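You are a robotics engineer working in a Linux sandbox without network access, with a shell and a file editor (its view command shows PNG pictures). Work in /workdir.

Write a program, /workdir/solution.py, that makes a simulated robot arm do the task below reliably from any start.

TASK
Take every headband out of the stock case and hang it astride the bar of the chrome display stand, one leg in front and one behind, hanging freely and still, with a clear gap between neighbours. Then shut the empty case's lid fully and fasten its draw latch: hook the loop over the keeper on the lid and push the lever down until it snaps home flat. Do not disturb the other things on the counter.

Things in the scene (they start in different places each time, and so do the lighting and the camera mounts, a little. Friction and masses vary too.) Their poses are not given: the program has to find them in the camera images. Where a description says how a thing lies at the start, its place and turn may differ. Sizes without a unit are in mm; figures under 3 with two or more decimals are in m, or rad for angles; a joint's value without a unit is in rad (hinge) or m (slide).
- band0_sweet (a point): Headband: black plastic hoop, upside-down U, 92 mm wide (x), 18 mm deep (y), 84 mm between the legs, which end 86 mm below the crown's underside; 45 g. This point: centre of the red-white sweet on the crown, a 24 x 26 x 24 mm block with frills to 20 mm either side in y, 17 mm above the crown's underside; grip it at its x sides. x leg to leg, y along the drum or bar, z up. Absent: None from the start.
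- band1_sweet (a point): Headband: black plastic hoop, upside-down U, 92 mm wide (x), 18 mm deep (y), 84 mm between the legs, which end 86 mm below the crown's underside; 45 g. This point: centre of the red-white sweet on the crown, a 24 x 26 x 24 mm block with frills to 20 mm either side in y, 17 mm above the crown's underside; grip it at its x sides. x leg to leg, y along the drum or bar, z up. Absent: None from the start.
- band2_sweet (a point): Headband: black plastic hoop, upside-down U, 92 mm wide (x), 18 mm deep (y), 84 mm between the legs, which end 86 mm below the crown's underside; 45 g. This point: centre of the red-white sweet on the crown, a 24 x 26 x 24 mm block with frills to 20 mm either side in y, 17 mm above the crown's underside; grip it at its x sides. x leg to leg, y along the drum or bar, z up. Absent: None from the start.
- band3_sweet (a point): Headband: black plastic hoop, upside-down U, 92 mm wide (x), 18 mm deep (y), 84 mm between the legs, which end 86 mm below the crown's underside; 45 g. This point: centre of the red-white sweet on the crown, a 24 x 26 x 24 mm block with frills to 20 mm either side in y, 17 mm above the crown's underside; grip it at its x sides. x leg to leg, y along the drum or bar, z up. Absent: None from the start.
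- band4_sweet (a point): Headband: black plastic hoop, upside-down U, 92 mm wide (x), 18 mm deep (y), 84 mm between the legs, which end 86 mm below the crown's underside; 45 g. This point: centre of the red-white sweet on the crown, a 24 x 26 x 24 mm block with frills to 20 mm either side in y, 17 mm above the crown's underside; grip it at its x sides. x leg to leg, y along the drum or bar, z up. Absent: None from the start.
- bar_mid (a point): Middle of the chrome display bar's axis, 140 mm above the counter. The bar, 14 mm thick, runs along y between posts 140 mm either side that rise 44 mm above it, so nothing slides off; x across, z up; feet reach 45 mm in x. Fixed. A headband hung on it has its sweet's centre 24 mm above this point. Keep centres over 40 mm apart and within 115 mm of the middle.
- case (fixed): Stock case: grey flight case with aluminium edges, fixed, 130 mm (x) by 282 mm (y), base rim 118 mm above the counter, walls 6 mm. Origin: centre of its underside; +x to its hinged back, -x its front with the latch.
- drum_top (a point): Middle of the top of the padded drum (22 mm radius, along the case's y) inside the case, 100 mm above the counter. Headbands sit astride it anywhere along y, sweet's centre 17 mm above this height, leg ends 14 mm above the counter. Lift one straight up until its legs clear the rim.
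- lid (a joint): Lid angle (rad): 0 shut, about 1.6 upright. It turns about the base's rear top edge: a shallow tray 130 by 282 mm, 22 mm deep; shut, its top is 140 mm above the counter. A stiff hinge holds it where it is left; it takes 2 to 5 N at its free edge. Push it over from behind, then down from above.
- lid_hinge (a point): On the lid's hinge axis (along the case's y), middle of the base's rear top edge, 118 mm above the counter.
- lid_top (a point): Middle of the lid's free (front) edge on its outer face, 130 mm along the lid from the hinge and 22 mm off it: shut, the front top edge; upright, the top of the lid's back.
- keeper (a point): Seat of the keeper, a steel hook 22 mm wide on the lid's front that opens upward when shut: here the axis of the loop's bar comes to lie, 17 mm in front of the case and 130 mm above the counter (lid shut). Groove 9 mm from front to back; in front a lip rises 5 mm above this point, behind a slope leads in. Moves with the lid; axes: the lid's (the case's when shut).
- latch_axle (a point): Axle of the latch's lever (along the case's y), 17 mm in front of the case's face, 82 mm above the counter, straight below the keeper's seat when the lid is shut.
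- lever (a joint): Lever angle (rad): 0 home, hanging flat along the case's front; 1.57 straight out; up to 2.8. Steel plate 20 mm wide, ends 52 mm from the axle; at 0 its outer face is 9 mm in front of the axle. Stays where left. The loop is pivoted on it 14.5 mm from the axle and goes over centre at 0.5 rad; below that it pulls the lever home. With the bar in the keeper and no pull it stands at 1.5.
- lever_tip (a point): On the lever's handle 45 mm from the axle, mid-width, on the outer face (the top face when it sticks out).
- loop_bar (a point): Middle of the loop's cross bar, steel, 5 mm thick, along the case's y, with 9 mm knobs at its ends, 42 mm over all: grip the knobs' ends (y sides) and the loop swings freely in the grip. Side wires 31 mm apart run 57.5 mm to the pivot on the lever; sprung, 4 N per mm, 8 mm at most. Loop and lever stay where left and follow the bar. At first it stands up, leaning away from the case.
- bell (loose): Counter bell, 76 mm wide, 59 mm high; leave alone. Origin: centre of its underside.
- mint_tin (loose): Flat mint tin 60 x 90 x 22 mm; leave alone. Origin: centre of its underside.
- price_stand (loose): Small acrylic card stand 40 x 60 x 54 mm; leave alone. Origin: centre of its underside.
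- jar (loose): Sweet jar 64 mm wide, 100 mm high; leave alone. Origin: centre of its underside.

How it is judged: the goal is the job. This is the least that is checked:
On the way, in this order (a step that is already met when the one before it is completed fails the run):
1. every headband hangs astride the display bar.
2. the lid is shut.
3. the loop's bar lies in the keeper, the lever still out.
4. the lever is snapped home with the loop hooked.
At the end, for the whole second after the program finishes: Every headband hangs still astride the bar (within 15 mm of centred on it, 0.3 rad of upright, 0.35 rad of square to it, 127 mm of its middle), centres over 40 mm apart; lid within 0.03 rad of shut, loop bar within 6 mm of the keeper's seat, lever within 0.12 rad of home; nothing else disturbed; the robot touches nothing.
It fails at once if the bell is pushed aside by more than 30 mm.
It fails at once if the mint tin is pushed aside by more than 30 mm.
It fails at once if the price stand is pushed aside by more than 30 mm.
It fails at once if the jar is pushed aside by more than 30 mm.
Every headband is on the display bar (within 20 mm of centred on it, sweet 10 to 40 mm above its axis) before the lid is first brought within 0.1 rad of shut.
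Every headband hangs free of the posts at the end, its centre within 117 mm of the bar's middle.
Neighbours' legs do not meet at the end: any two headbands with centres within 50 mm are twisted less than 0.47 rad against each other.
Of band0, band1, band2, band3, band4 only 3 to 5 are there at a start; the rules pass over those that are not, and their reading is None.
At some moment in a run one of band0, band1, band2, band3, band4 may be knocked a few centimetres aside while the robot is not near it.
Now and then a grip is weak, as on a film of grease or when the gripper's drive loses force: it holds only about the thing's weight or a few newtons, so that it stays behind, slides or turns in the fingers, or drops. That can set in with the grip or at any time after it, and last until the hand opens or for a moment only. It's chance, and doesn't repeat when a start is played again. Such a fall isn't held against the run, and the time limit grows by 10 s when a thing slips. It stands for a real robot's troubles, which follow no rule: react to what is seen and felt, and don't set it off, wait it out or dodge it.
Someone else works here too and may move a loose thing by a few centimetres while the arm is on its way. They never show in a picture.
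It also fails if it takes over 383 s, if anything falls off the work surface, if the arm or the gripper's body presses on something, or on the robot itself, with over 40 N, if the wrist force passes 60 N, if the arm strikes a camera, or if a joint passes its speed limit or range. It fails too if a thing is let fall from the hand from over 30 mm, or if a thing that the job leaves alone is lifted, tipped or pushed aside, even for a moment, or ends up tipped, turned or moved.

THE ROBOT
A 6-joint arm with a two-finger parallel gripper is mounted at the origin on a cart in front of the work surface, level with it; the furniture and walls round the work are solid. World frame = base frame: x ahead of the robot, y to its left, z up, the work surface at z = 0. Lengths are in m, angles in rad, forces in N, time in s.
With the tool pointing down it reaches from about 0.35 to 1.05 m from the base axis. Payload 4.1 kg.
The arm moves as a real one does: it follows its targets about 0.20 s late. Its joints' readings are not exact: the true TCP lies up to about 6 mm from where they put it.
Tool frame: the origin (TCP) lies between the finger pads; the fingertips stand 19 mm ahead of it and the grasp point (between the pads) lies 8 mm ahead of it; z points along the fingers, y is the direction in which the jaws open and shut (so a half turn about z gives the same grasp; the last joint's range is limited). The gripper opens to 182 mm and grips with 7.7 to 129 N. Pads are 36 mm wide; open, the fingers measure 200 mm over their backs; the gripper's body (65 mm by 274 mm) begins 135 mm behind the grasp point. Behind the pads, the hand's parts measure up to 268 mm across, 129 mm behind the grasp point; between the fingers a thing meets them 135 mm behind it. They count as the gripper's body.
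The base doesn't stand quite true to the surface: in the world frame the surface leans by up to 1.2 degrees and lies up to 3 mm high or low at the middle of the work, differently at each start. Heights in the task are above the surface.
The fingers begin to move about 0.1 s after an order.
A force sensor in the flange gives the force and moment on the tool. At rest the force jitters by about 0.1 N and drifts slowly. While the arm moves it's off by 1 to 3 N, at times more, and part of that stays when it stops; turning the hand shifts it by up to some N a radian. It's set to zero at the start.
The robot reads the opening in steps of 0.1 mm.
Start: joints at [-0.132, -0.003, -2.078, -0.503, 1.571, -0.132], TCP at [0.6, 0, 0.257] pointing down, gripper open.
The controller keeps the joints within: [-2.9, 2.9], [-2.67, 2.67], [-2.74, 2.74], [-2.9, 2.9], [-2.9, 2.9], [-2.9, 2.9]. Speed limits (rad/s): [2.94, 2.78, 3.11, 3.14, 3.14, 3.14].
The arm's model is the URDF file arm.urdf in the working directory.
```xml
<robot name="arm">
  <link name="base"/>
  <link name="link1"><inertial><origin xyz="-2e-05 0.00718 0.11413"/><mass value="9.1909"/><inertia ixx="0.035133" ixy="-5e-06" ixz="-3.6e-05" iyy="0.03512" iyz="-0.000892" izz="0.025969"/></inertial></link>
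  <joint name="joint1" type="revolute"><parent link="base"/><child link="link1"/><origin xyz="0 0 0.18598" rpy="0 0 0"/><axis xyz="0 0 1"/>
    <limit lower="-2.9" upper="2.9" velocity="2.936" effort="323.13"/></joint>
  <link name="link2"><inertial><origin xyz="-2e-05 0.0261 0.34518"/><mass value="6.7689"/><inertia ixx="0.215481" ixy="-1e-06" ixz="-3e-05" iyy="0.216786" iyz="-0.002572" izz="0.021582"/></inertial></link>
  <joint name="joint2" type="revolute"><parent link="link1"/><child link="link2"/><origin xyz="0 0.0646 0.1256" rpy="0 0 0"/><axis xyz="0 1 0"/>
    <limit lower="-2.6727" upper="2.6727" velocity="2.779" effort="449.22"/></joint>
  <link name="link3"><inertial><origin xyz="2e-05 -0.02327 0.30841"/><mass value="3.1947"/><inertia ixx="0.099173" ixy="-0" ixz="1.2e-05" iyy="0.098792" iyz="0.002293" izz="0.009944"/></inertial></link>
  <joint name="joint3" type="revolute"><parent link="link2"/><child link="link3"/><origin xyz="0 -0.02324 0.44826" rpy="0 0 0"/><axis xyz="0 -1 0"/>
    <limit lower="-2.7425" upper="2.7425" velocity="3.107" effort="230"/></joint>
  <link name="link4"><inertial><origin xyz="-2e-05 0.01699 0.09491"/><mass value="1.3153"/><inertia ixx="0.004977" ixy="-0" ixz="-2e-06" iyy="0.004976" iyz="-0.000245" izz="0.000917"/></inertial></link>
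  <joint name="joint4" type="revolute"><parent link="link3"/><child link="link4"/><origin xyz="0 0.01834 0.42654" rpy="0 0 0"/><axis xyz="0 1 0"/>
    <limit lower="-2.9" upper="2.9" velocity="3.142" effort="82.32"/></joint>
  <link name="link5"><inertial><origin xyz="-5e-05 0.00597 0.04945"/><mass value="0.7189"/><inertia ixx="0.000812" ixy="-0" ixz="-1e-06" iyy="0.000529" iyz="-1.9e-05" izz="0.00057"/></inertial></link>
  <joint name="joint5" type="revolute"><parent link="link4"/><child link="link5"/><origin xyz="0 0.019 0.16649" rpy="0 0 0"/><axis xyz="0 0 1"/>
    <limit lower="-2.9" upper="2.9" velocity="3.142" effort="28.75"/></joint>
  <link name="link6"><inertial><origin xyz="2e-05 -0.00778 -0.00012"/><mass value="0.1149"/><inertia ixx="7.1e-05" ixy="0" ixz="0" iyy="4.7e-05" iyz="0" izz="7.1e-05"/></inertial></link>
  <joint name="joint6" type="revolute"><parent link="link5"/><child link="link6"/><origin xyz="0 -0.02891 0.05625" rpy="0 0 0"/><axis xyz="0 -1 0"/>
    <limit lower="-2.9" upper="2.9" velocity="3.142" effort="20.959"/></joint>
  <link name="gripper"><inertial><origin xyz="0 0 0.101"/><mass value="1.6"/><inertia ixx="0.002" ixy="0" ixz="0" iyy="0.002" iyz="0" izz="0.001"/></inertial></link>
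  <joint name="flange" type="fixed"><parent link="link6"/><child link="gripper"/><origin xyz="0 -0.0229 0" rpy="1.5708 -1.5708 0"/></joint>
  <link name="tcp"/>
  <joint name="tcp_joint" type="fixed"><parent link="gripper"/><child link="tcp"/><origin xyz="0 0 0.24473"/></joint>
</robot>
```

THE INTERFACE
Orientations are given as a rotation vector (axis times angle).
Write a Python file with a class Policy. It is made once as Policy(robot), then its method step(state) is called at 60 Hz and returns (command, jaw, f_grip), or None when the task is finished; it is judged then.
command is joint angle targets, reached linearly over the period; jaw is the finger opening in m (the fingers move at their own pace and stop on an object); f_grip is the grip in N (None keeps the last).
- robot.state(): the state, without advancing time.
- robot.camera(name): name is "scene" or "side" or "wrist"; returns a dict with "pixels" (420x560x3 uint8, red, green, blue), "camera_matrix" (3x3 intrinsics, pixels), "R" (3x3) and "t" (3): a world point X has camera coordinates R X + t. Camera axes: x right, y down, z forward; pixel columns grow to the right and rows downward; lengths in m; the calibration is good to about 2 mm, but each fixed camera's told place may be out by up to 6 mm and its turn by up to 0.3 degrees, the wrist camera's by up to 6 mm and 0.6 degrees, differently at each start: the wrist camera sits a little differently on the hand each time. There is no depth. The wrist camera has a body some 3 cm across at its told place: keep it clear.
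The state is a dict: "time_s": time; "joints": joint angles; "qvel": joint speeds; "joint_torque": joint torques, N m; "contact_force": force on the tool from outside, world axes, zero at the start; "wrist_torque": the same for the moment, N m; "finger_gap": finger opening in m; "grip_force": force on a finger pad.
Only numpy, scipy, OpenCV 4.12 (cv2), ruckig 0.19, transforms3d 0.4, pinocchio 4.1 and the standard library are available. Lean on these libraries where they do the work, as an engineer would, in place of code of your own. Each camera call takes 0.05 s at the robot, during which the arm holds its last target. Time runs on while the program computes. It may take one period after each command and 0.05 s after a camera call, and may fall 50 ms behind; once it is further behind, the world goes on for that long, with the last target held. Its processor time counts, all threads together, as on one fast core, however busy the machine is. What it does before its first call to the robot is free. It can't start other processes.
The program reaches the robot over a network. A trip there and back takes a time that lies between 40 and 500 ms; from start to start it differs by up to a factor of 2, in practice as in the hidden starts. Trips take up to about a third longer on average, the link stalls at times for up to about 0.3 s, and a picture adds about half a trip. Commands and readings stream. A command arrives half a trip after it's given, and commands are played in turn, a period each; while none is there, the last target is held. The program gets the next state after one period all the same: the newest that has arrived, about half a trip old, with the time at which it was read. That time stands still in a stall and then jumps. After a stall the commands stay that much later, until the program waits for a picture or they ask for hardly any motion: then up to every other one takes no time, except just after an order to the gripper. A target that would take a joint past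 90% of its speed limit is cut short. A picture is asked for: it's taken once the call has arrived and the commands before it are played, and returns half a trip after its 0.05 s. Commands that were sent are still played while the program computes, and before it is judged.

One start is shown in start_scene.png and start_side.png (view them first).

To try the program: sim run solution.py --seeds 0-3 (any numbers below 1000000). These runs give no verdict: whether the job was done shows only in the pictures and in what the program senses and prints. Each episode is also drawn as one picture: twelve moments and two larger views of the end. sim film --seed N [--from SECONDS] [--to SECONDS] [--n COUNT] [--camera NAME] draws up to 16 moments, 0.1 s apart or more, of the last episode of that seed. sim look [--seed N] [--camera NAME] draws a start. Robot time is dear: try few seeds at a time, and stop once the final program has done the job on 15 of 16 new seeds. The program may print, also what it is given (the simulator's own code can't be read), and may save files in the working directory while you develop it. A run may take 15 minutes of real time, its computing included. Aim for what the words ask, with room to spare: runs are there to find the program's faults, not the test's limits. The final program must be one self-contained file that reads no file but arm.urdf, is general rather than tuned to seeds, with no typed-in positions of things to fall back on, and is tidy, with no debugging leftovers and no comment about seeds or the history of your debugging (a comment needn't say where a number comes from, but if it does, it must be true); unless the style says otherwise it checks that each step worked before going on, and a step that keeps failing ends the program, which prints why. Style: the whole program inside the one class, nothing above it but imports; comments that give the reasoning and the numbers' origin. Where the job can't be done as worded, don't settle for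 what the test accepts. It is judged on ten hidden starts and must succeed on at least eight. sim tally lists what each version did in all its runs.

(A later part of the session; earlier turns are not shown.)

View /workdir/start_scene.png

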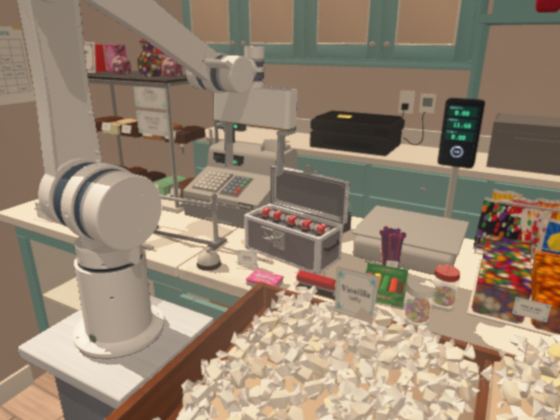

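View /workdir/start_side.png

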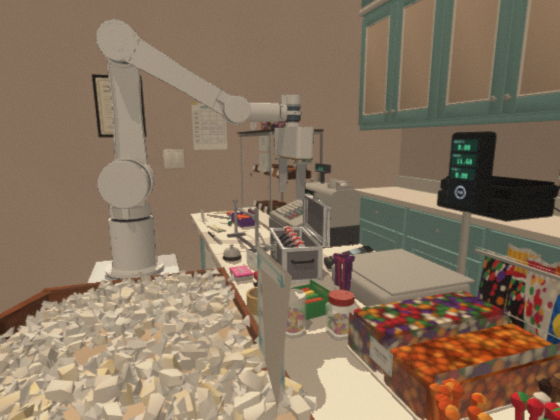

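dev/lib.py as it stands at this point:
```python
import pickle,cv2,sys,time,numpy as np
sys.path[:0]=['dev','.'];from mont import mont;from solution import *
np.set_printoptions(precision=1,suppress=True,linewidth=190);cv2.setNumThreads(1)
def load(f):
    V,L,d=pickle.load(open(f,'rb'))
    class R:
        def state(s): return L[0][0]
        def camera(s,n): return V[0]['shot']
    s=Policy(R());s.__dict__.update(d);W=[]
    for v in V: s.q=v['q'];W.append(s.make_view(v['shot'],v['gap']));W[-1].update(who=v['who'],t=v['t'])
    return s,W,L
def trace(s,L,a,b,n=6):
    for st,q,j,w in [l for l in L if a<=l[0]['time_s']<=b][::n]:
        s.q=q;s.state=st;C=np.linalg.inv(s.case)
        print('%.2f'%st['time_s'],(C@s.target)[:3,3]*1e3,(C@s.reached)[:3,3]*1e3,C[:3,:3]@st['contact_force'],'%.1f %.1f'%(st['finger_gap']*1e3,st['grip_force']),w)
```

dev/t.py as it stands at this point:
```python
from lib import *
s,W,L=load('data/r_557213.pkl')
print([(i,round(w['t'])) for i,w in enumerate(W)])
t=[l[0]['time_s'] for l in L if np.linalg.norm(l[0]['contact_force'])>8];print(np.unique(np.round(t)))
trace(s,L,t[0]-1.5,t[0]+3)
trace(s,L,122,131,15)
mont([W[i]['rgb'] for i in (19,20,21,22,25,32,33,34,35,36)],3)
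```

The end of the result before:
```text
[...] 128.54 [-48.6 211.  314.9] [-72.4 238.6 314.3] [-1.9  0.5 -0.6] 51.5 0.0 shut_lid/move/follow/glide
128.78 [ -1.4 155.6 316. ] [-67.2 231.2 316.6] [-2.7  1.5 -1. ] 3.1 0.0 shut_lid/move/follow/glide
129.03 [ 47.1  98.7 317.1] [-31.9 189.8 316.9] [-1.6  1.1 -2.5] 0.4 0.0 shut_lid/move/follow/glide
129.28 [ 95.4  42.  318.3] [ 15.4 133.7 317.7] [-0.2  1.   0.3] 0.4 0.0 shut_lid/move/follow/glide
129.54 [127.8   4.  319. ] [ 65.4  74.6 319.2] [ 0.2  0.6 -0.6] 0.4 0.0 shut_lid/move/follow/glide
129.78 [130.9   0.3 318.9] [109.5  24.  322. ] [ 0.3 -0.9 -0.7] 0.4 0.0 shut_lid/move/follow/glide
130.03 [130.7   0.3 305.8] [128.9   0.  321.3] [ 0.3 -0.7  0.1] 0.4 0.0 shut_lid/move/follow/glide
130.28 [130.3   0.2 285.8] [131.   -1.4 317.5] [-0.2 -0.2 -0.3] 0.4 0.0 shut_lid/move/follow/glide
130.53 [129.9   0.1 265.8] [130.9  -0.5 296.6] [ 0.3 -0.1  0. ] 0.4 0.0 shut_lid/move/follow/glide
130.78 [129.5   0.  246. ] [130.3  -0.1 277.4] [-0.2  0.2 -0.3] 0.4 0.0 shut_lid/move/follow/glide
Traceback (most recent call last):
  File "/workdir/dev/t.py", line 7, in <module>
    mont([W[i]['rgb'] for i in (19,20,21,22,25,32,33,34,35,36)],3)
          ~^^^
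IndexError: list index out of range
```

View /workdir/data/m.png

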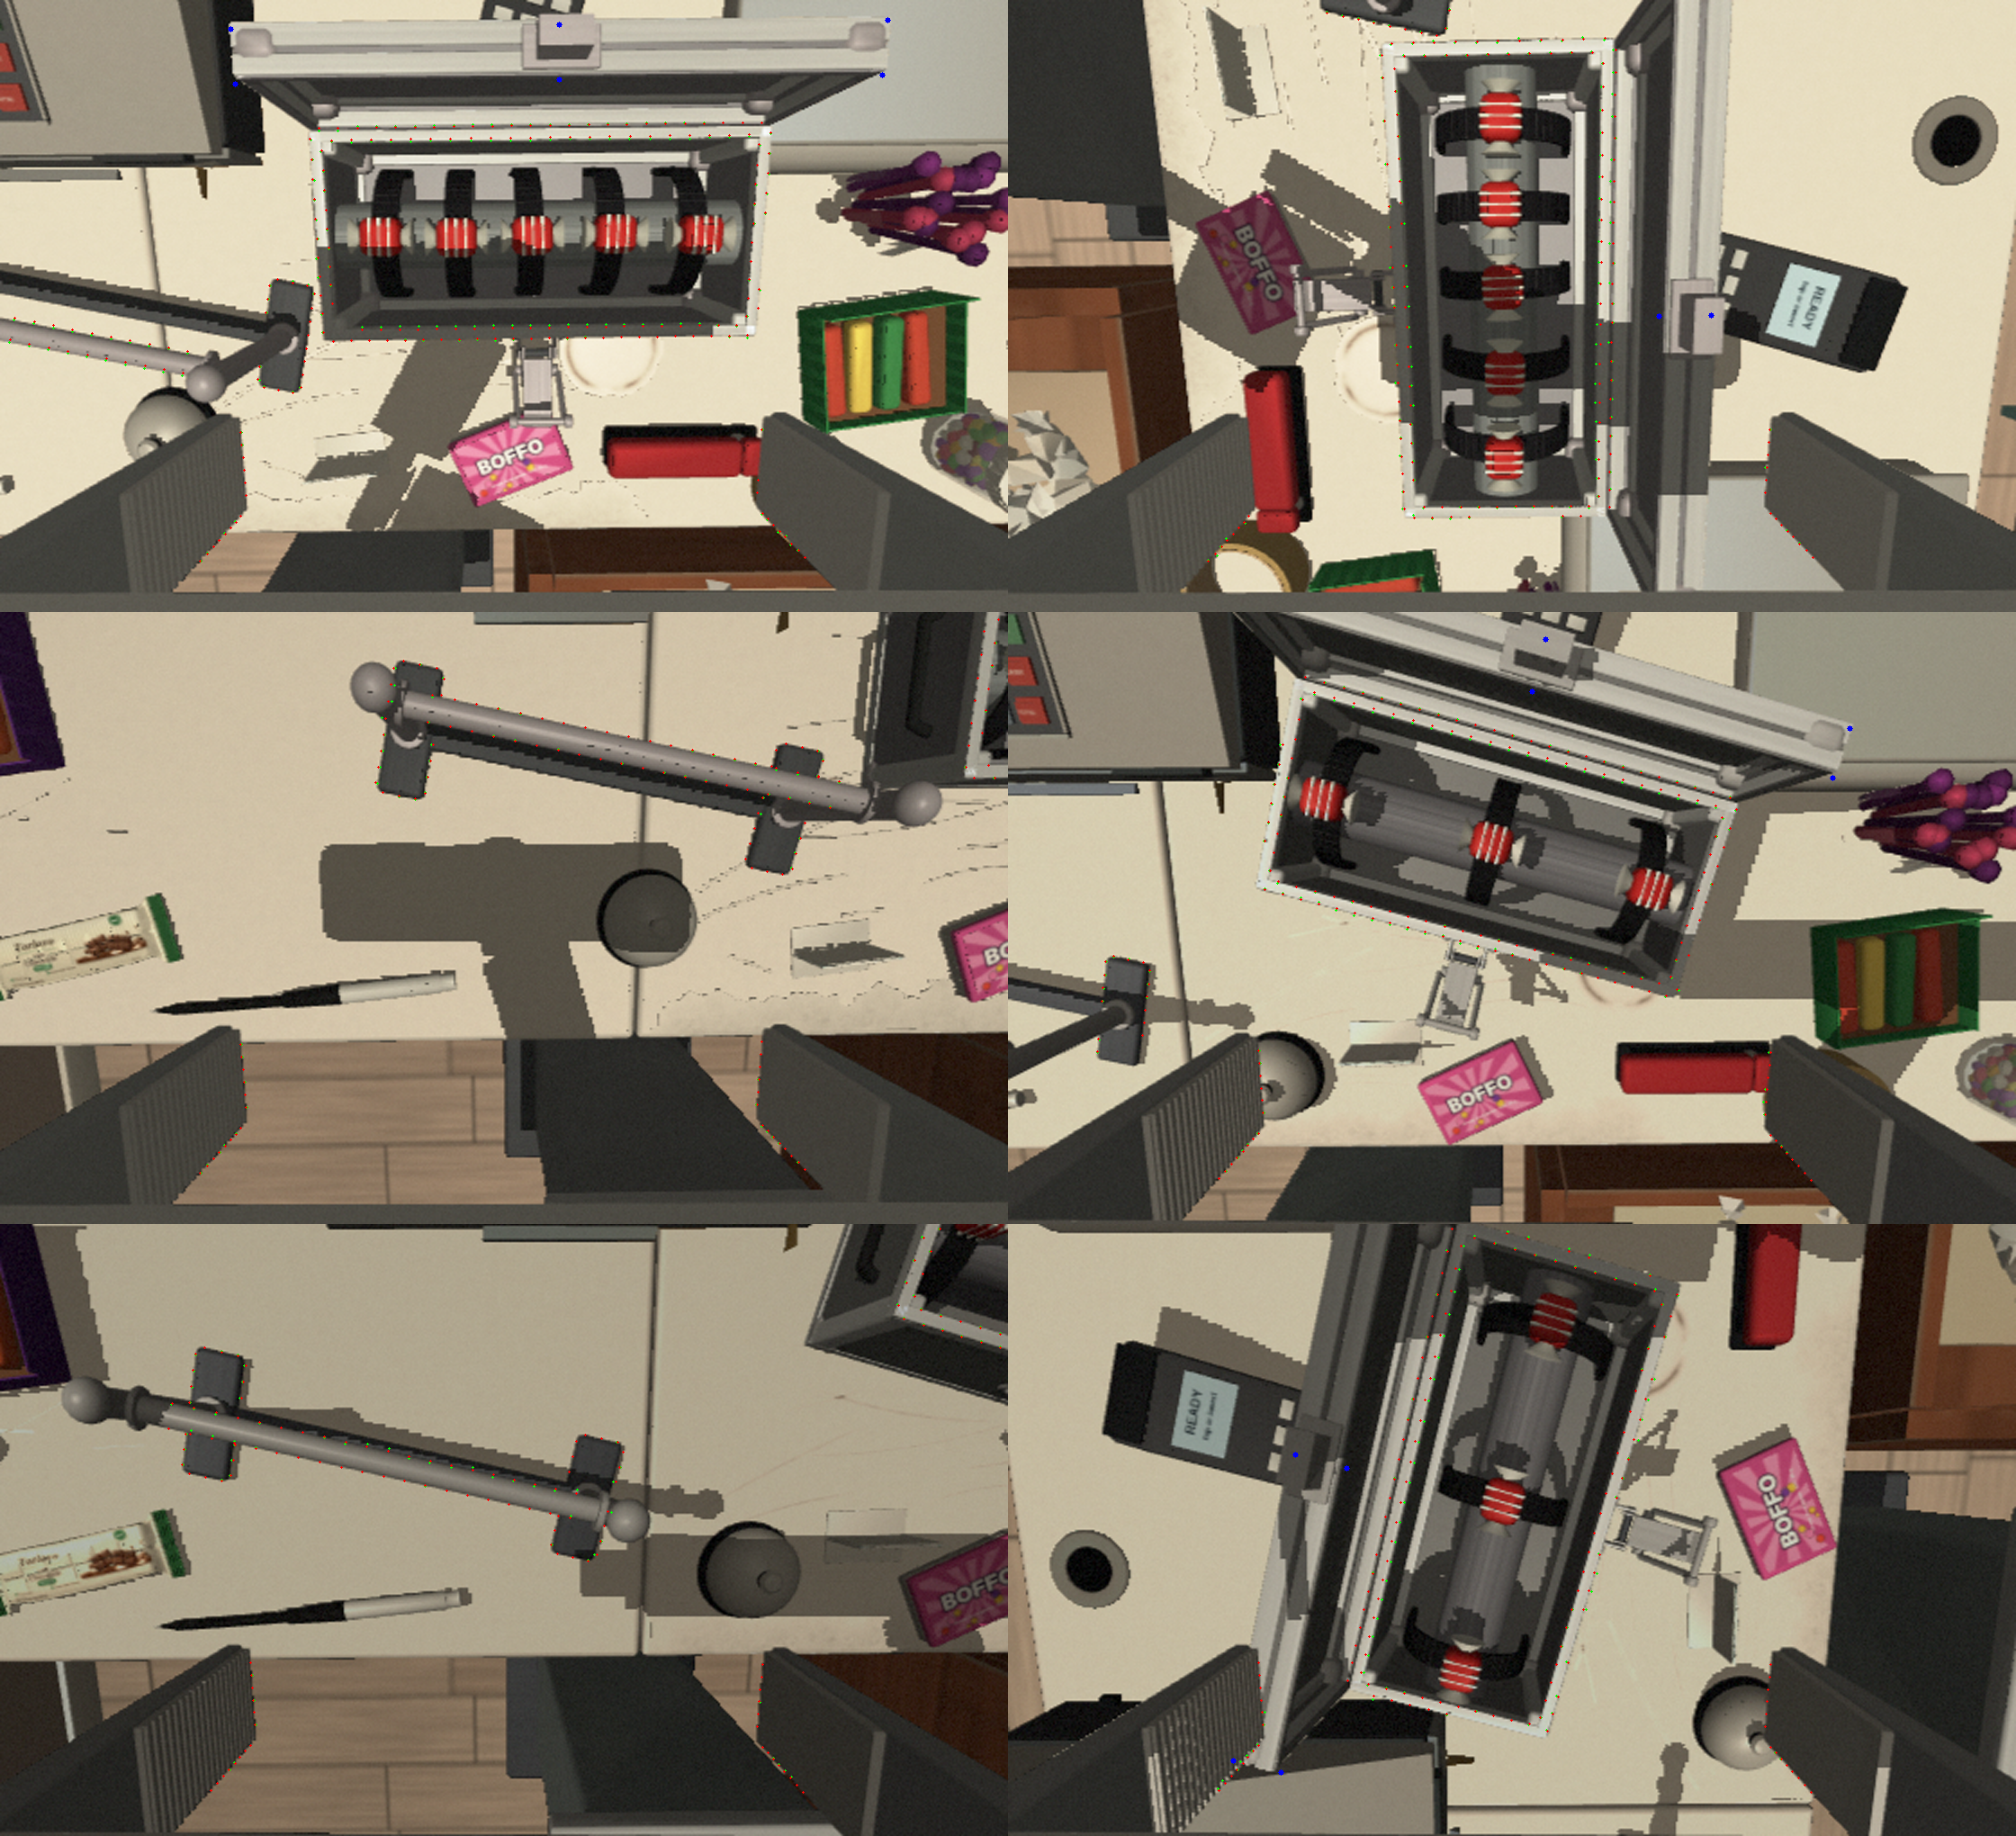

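```bash
cd /workdir; cat > dev/t.py <<'E'
from lib import *
s,W,L=load('data/r_557213.pkl')
q0=L[0][1]
for lean in (-.4,0,.2,.35,.5,.8):
    row=[]
    for z in (.02,.05,.1,.15,.2,.3,.4):
        q=q0
        for r in np.arange(.7,.2,-.005):
            q=s.ik(s.hand(np.eye(4),(r,0,z),0,lean),q)
            if q is None: break
        row.append(round(r,3))
    print(lean,*row)
# lags
Q=np.array([l[1] for l in L]);J=np.array([l[0]['joints'] for l in L]);T=np.array([l[0]['time_s'] for l in L])
for a,b in ((6.5+3,11),(57.5,62.5),(100,105),(128.3,140)):
  k=np.where((T>a)&(T<b))[0]
  print([round(min(np.arange(10,50,.1),key=lambda d:np.abs(np.interp(k-d,k,Q[k,j])-J[k,j]).sum())/60,3) for j in range(6)])
trace(s,L,131.5,138,20)
z=lambda w,a,b,f: cv2.resize(w['rgb'][a:a+840//f,b:b+840//f],None,fx=f,fy=f,interpolation=cv2.INTER_CUBIC)
mont([z(W[20],70,140,3),z(W[33],60,210,6),z(W[31],40,140,3),z(W[32],20,140,3)],2)
E
python3 dev/t.py
```

View /workdir/data/m.png

```text
-0.4 0.27 0.255 0.215 0.205 0.205 0.205 0.205
0 0.415 0.41 0.395 0.36 0.265 0.205 0.205
0.2 0.465 0.47 0.465 0.45 0.415 0.205 0.205
0.35 0.485 0.495 0.505 0.5 0.48 0.205 0.205
0.5 0.475 0.5 0.525 0.53 0.525 0.465 0.22
0.8 0.595 0.585 0.565 0.535 0.555 0.56 0.505
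[np.float64(0.832), np.float64(0.437), np.float64(0.832), np.float64(0.473), np.float64(0.167), np.float64(0.493)]
[np.float64(0.167), np.float64(0.428), np.float64(0.478), np.float64(0.445), np.float64(0.167), np.float64(0.625)]
[np.float64(0.553), np.float64(0.403), np.float64(0.428), np.float64(0.398), np.float64(0.832), np.float64(0.535)]
[np.float64(0.415), np.float64(0.423), np.float64(0.428), np.float64(0.553), np.float64(0.832), np.float64(0.408)]
131.50 [129.4   0.  239.1] [129.6  -0.1 239.6] [0.2 0.1 0.1] 0.4 0.0 shut_lid/settle/wait
131.84 [129.3   0.  239.2] [129.5  -0.1 239.4] [0.1 0.3 0.1] 0.4 0.0 shut_lid/follow/glide
132.17 [121.8   0.  242.2] [129.4  -0.  239.4] [0.1 0.  0.1] 0.4 0.0 shut_lid/follow/glide
132.52 [106.3   0.  246.7] [126.9   1.1 236.3] [ 0.8  0.2 -1.2] 0.4 0.0 shut_lid/follow/glide
132.85 [ 90.1   0.  248.9] [117.9  -0.6 244. ] [ 1.   1.  -0.7] 0.4 0.0 shut_lid/follow/glide
133.18 [ 73.9   0.  248.8] [102.2  -0.5 248.6] [ 3.6 -2.4  0.4] 0.4 1.7 shut_lid/follow/glide
133.53 [ 57.8   0.  246.3] [ 84.5   0.1 249.2] [ 4.  -1.3  4.4] 0.4 1.9 shut_lid/follow/glide
133.82 [ 42.2   0.  241.5] [ 68.8   0.7 247.2] [3.1 1.2 1.2] 0.4 1.5 shut_lid/follow/glide
134.18 [ 27.5   0.  234.5] [ 52.5   0.6 244.3] [ 3.6  1.8 -0.7] 0.4 1.1 shut_lid/follow/glide
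134.52 [ 14.    0.  225.4] [ 37.6   0.3 239.4] [2.  1.7 0.9] 0.4 1.0 shut_lid/follow/glide
134.84 [  1.9   0.  214.5] [ 23.7   0.2 232.1] [1.8 2.1 1.2] 0.4 1.0 shut_lid/follow/glide
135.18 [ -8.5   0.  202. ] [ 10.5   0.1 222.4] [0.5 2.  1.7] 0.4 0.9 shut_lid/follow/glide
135.53 [-16.9   0.  188. ] [ -1.7   0.1 210.3] [-0.2  1.5  1.9] 0.4 0.8 shut_lid/follow/glide
135.85 [-23.2   0.  173.1] [-10.8  -0.2 199.7] [1.5 0.5 0.6] 0.4 0.5 shut_lid/follow/glide
136.18 [-25.7   0.  164.6] [-18.9  -0.2 184.3] [-1.1 -0.5  1.5] 0.4 0.7 shut_lid/follow/glide
136.50 [-25.8   0.  163.6] [-24.4  -0.  169.6] [ 0.1 -0.4  0.9] 0.4 0.5 shut_lid/press/move/follow/glide
136.85 [-25.8   0.  163.5] [-25.7   0.  164.5] [-0.8 -0.   0.5] 0.4 0.4 shut_lid/press/wait
137.19 [-25.8   0.  163.5] [-25.8  -0.  163.5] [-0.7  0.1  0.7] 0.4 0.4 shut_lid/press/wait
137.53 [-25.8   0.  163.5] [-25.8   0.  163.5] [-0.4  0.   0.4] 0.4 0.4 shut_lid/press/wait
137.86 [-25.8   0.  162.5] [-25.7   0.  163.5] [-0.4  0.   0.5] 0.4 0.4 shut_lid/press/move/follow/glide
```

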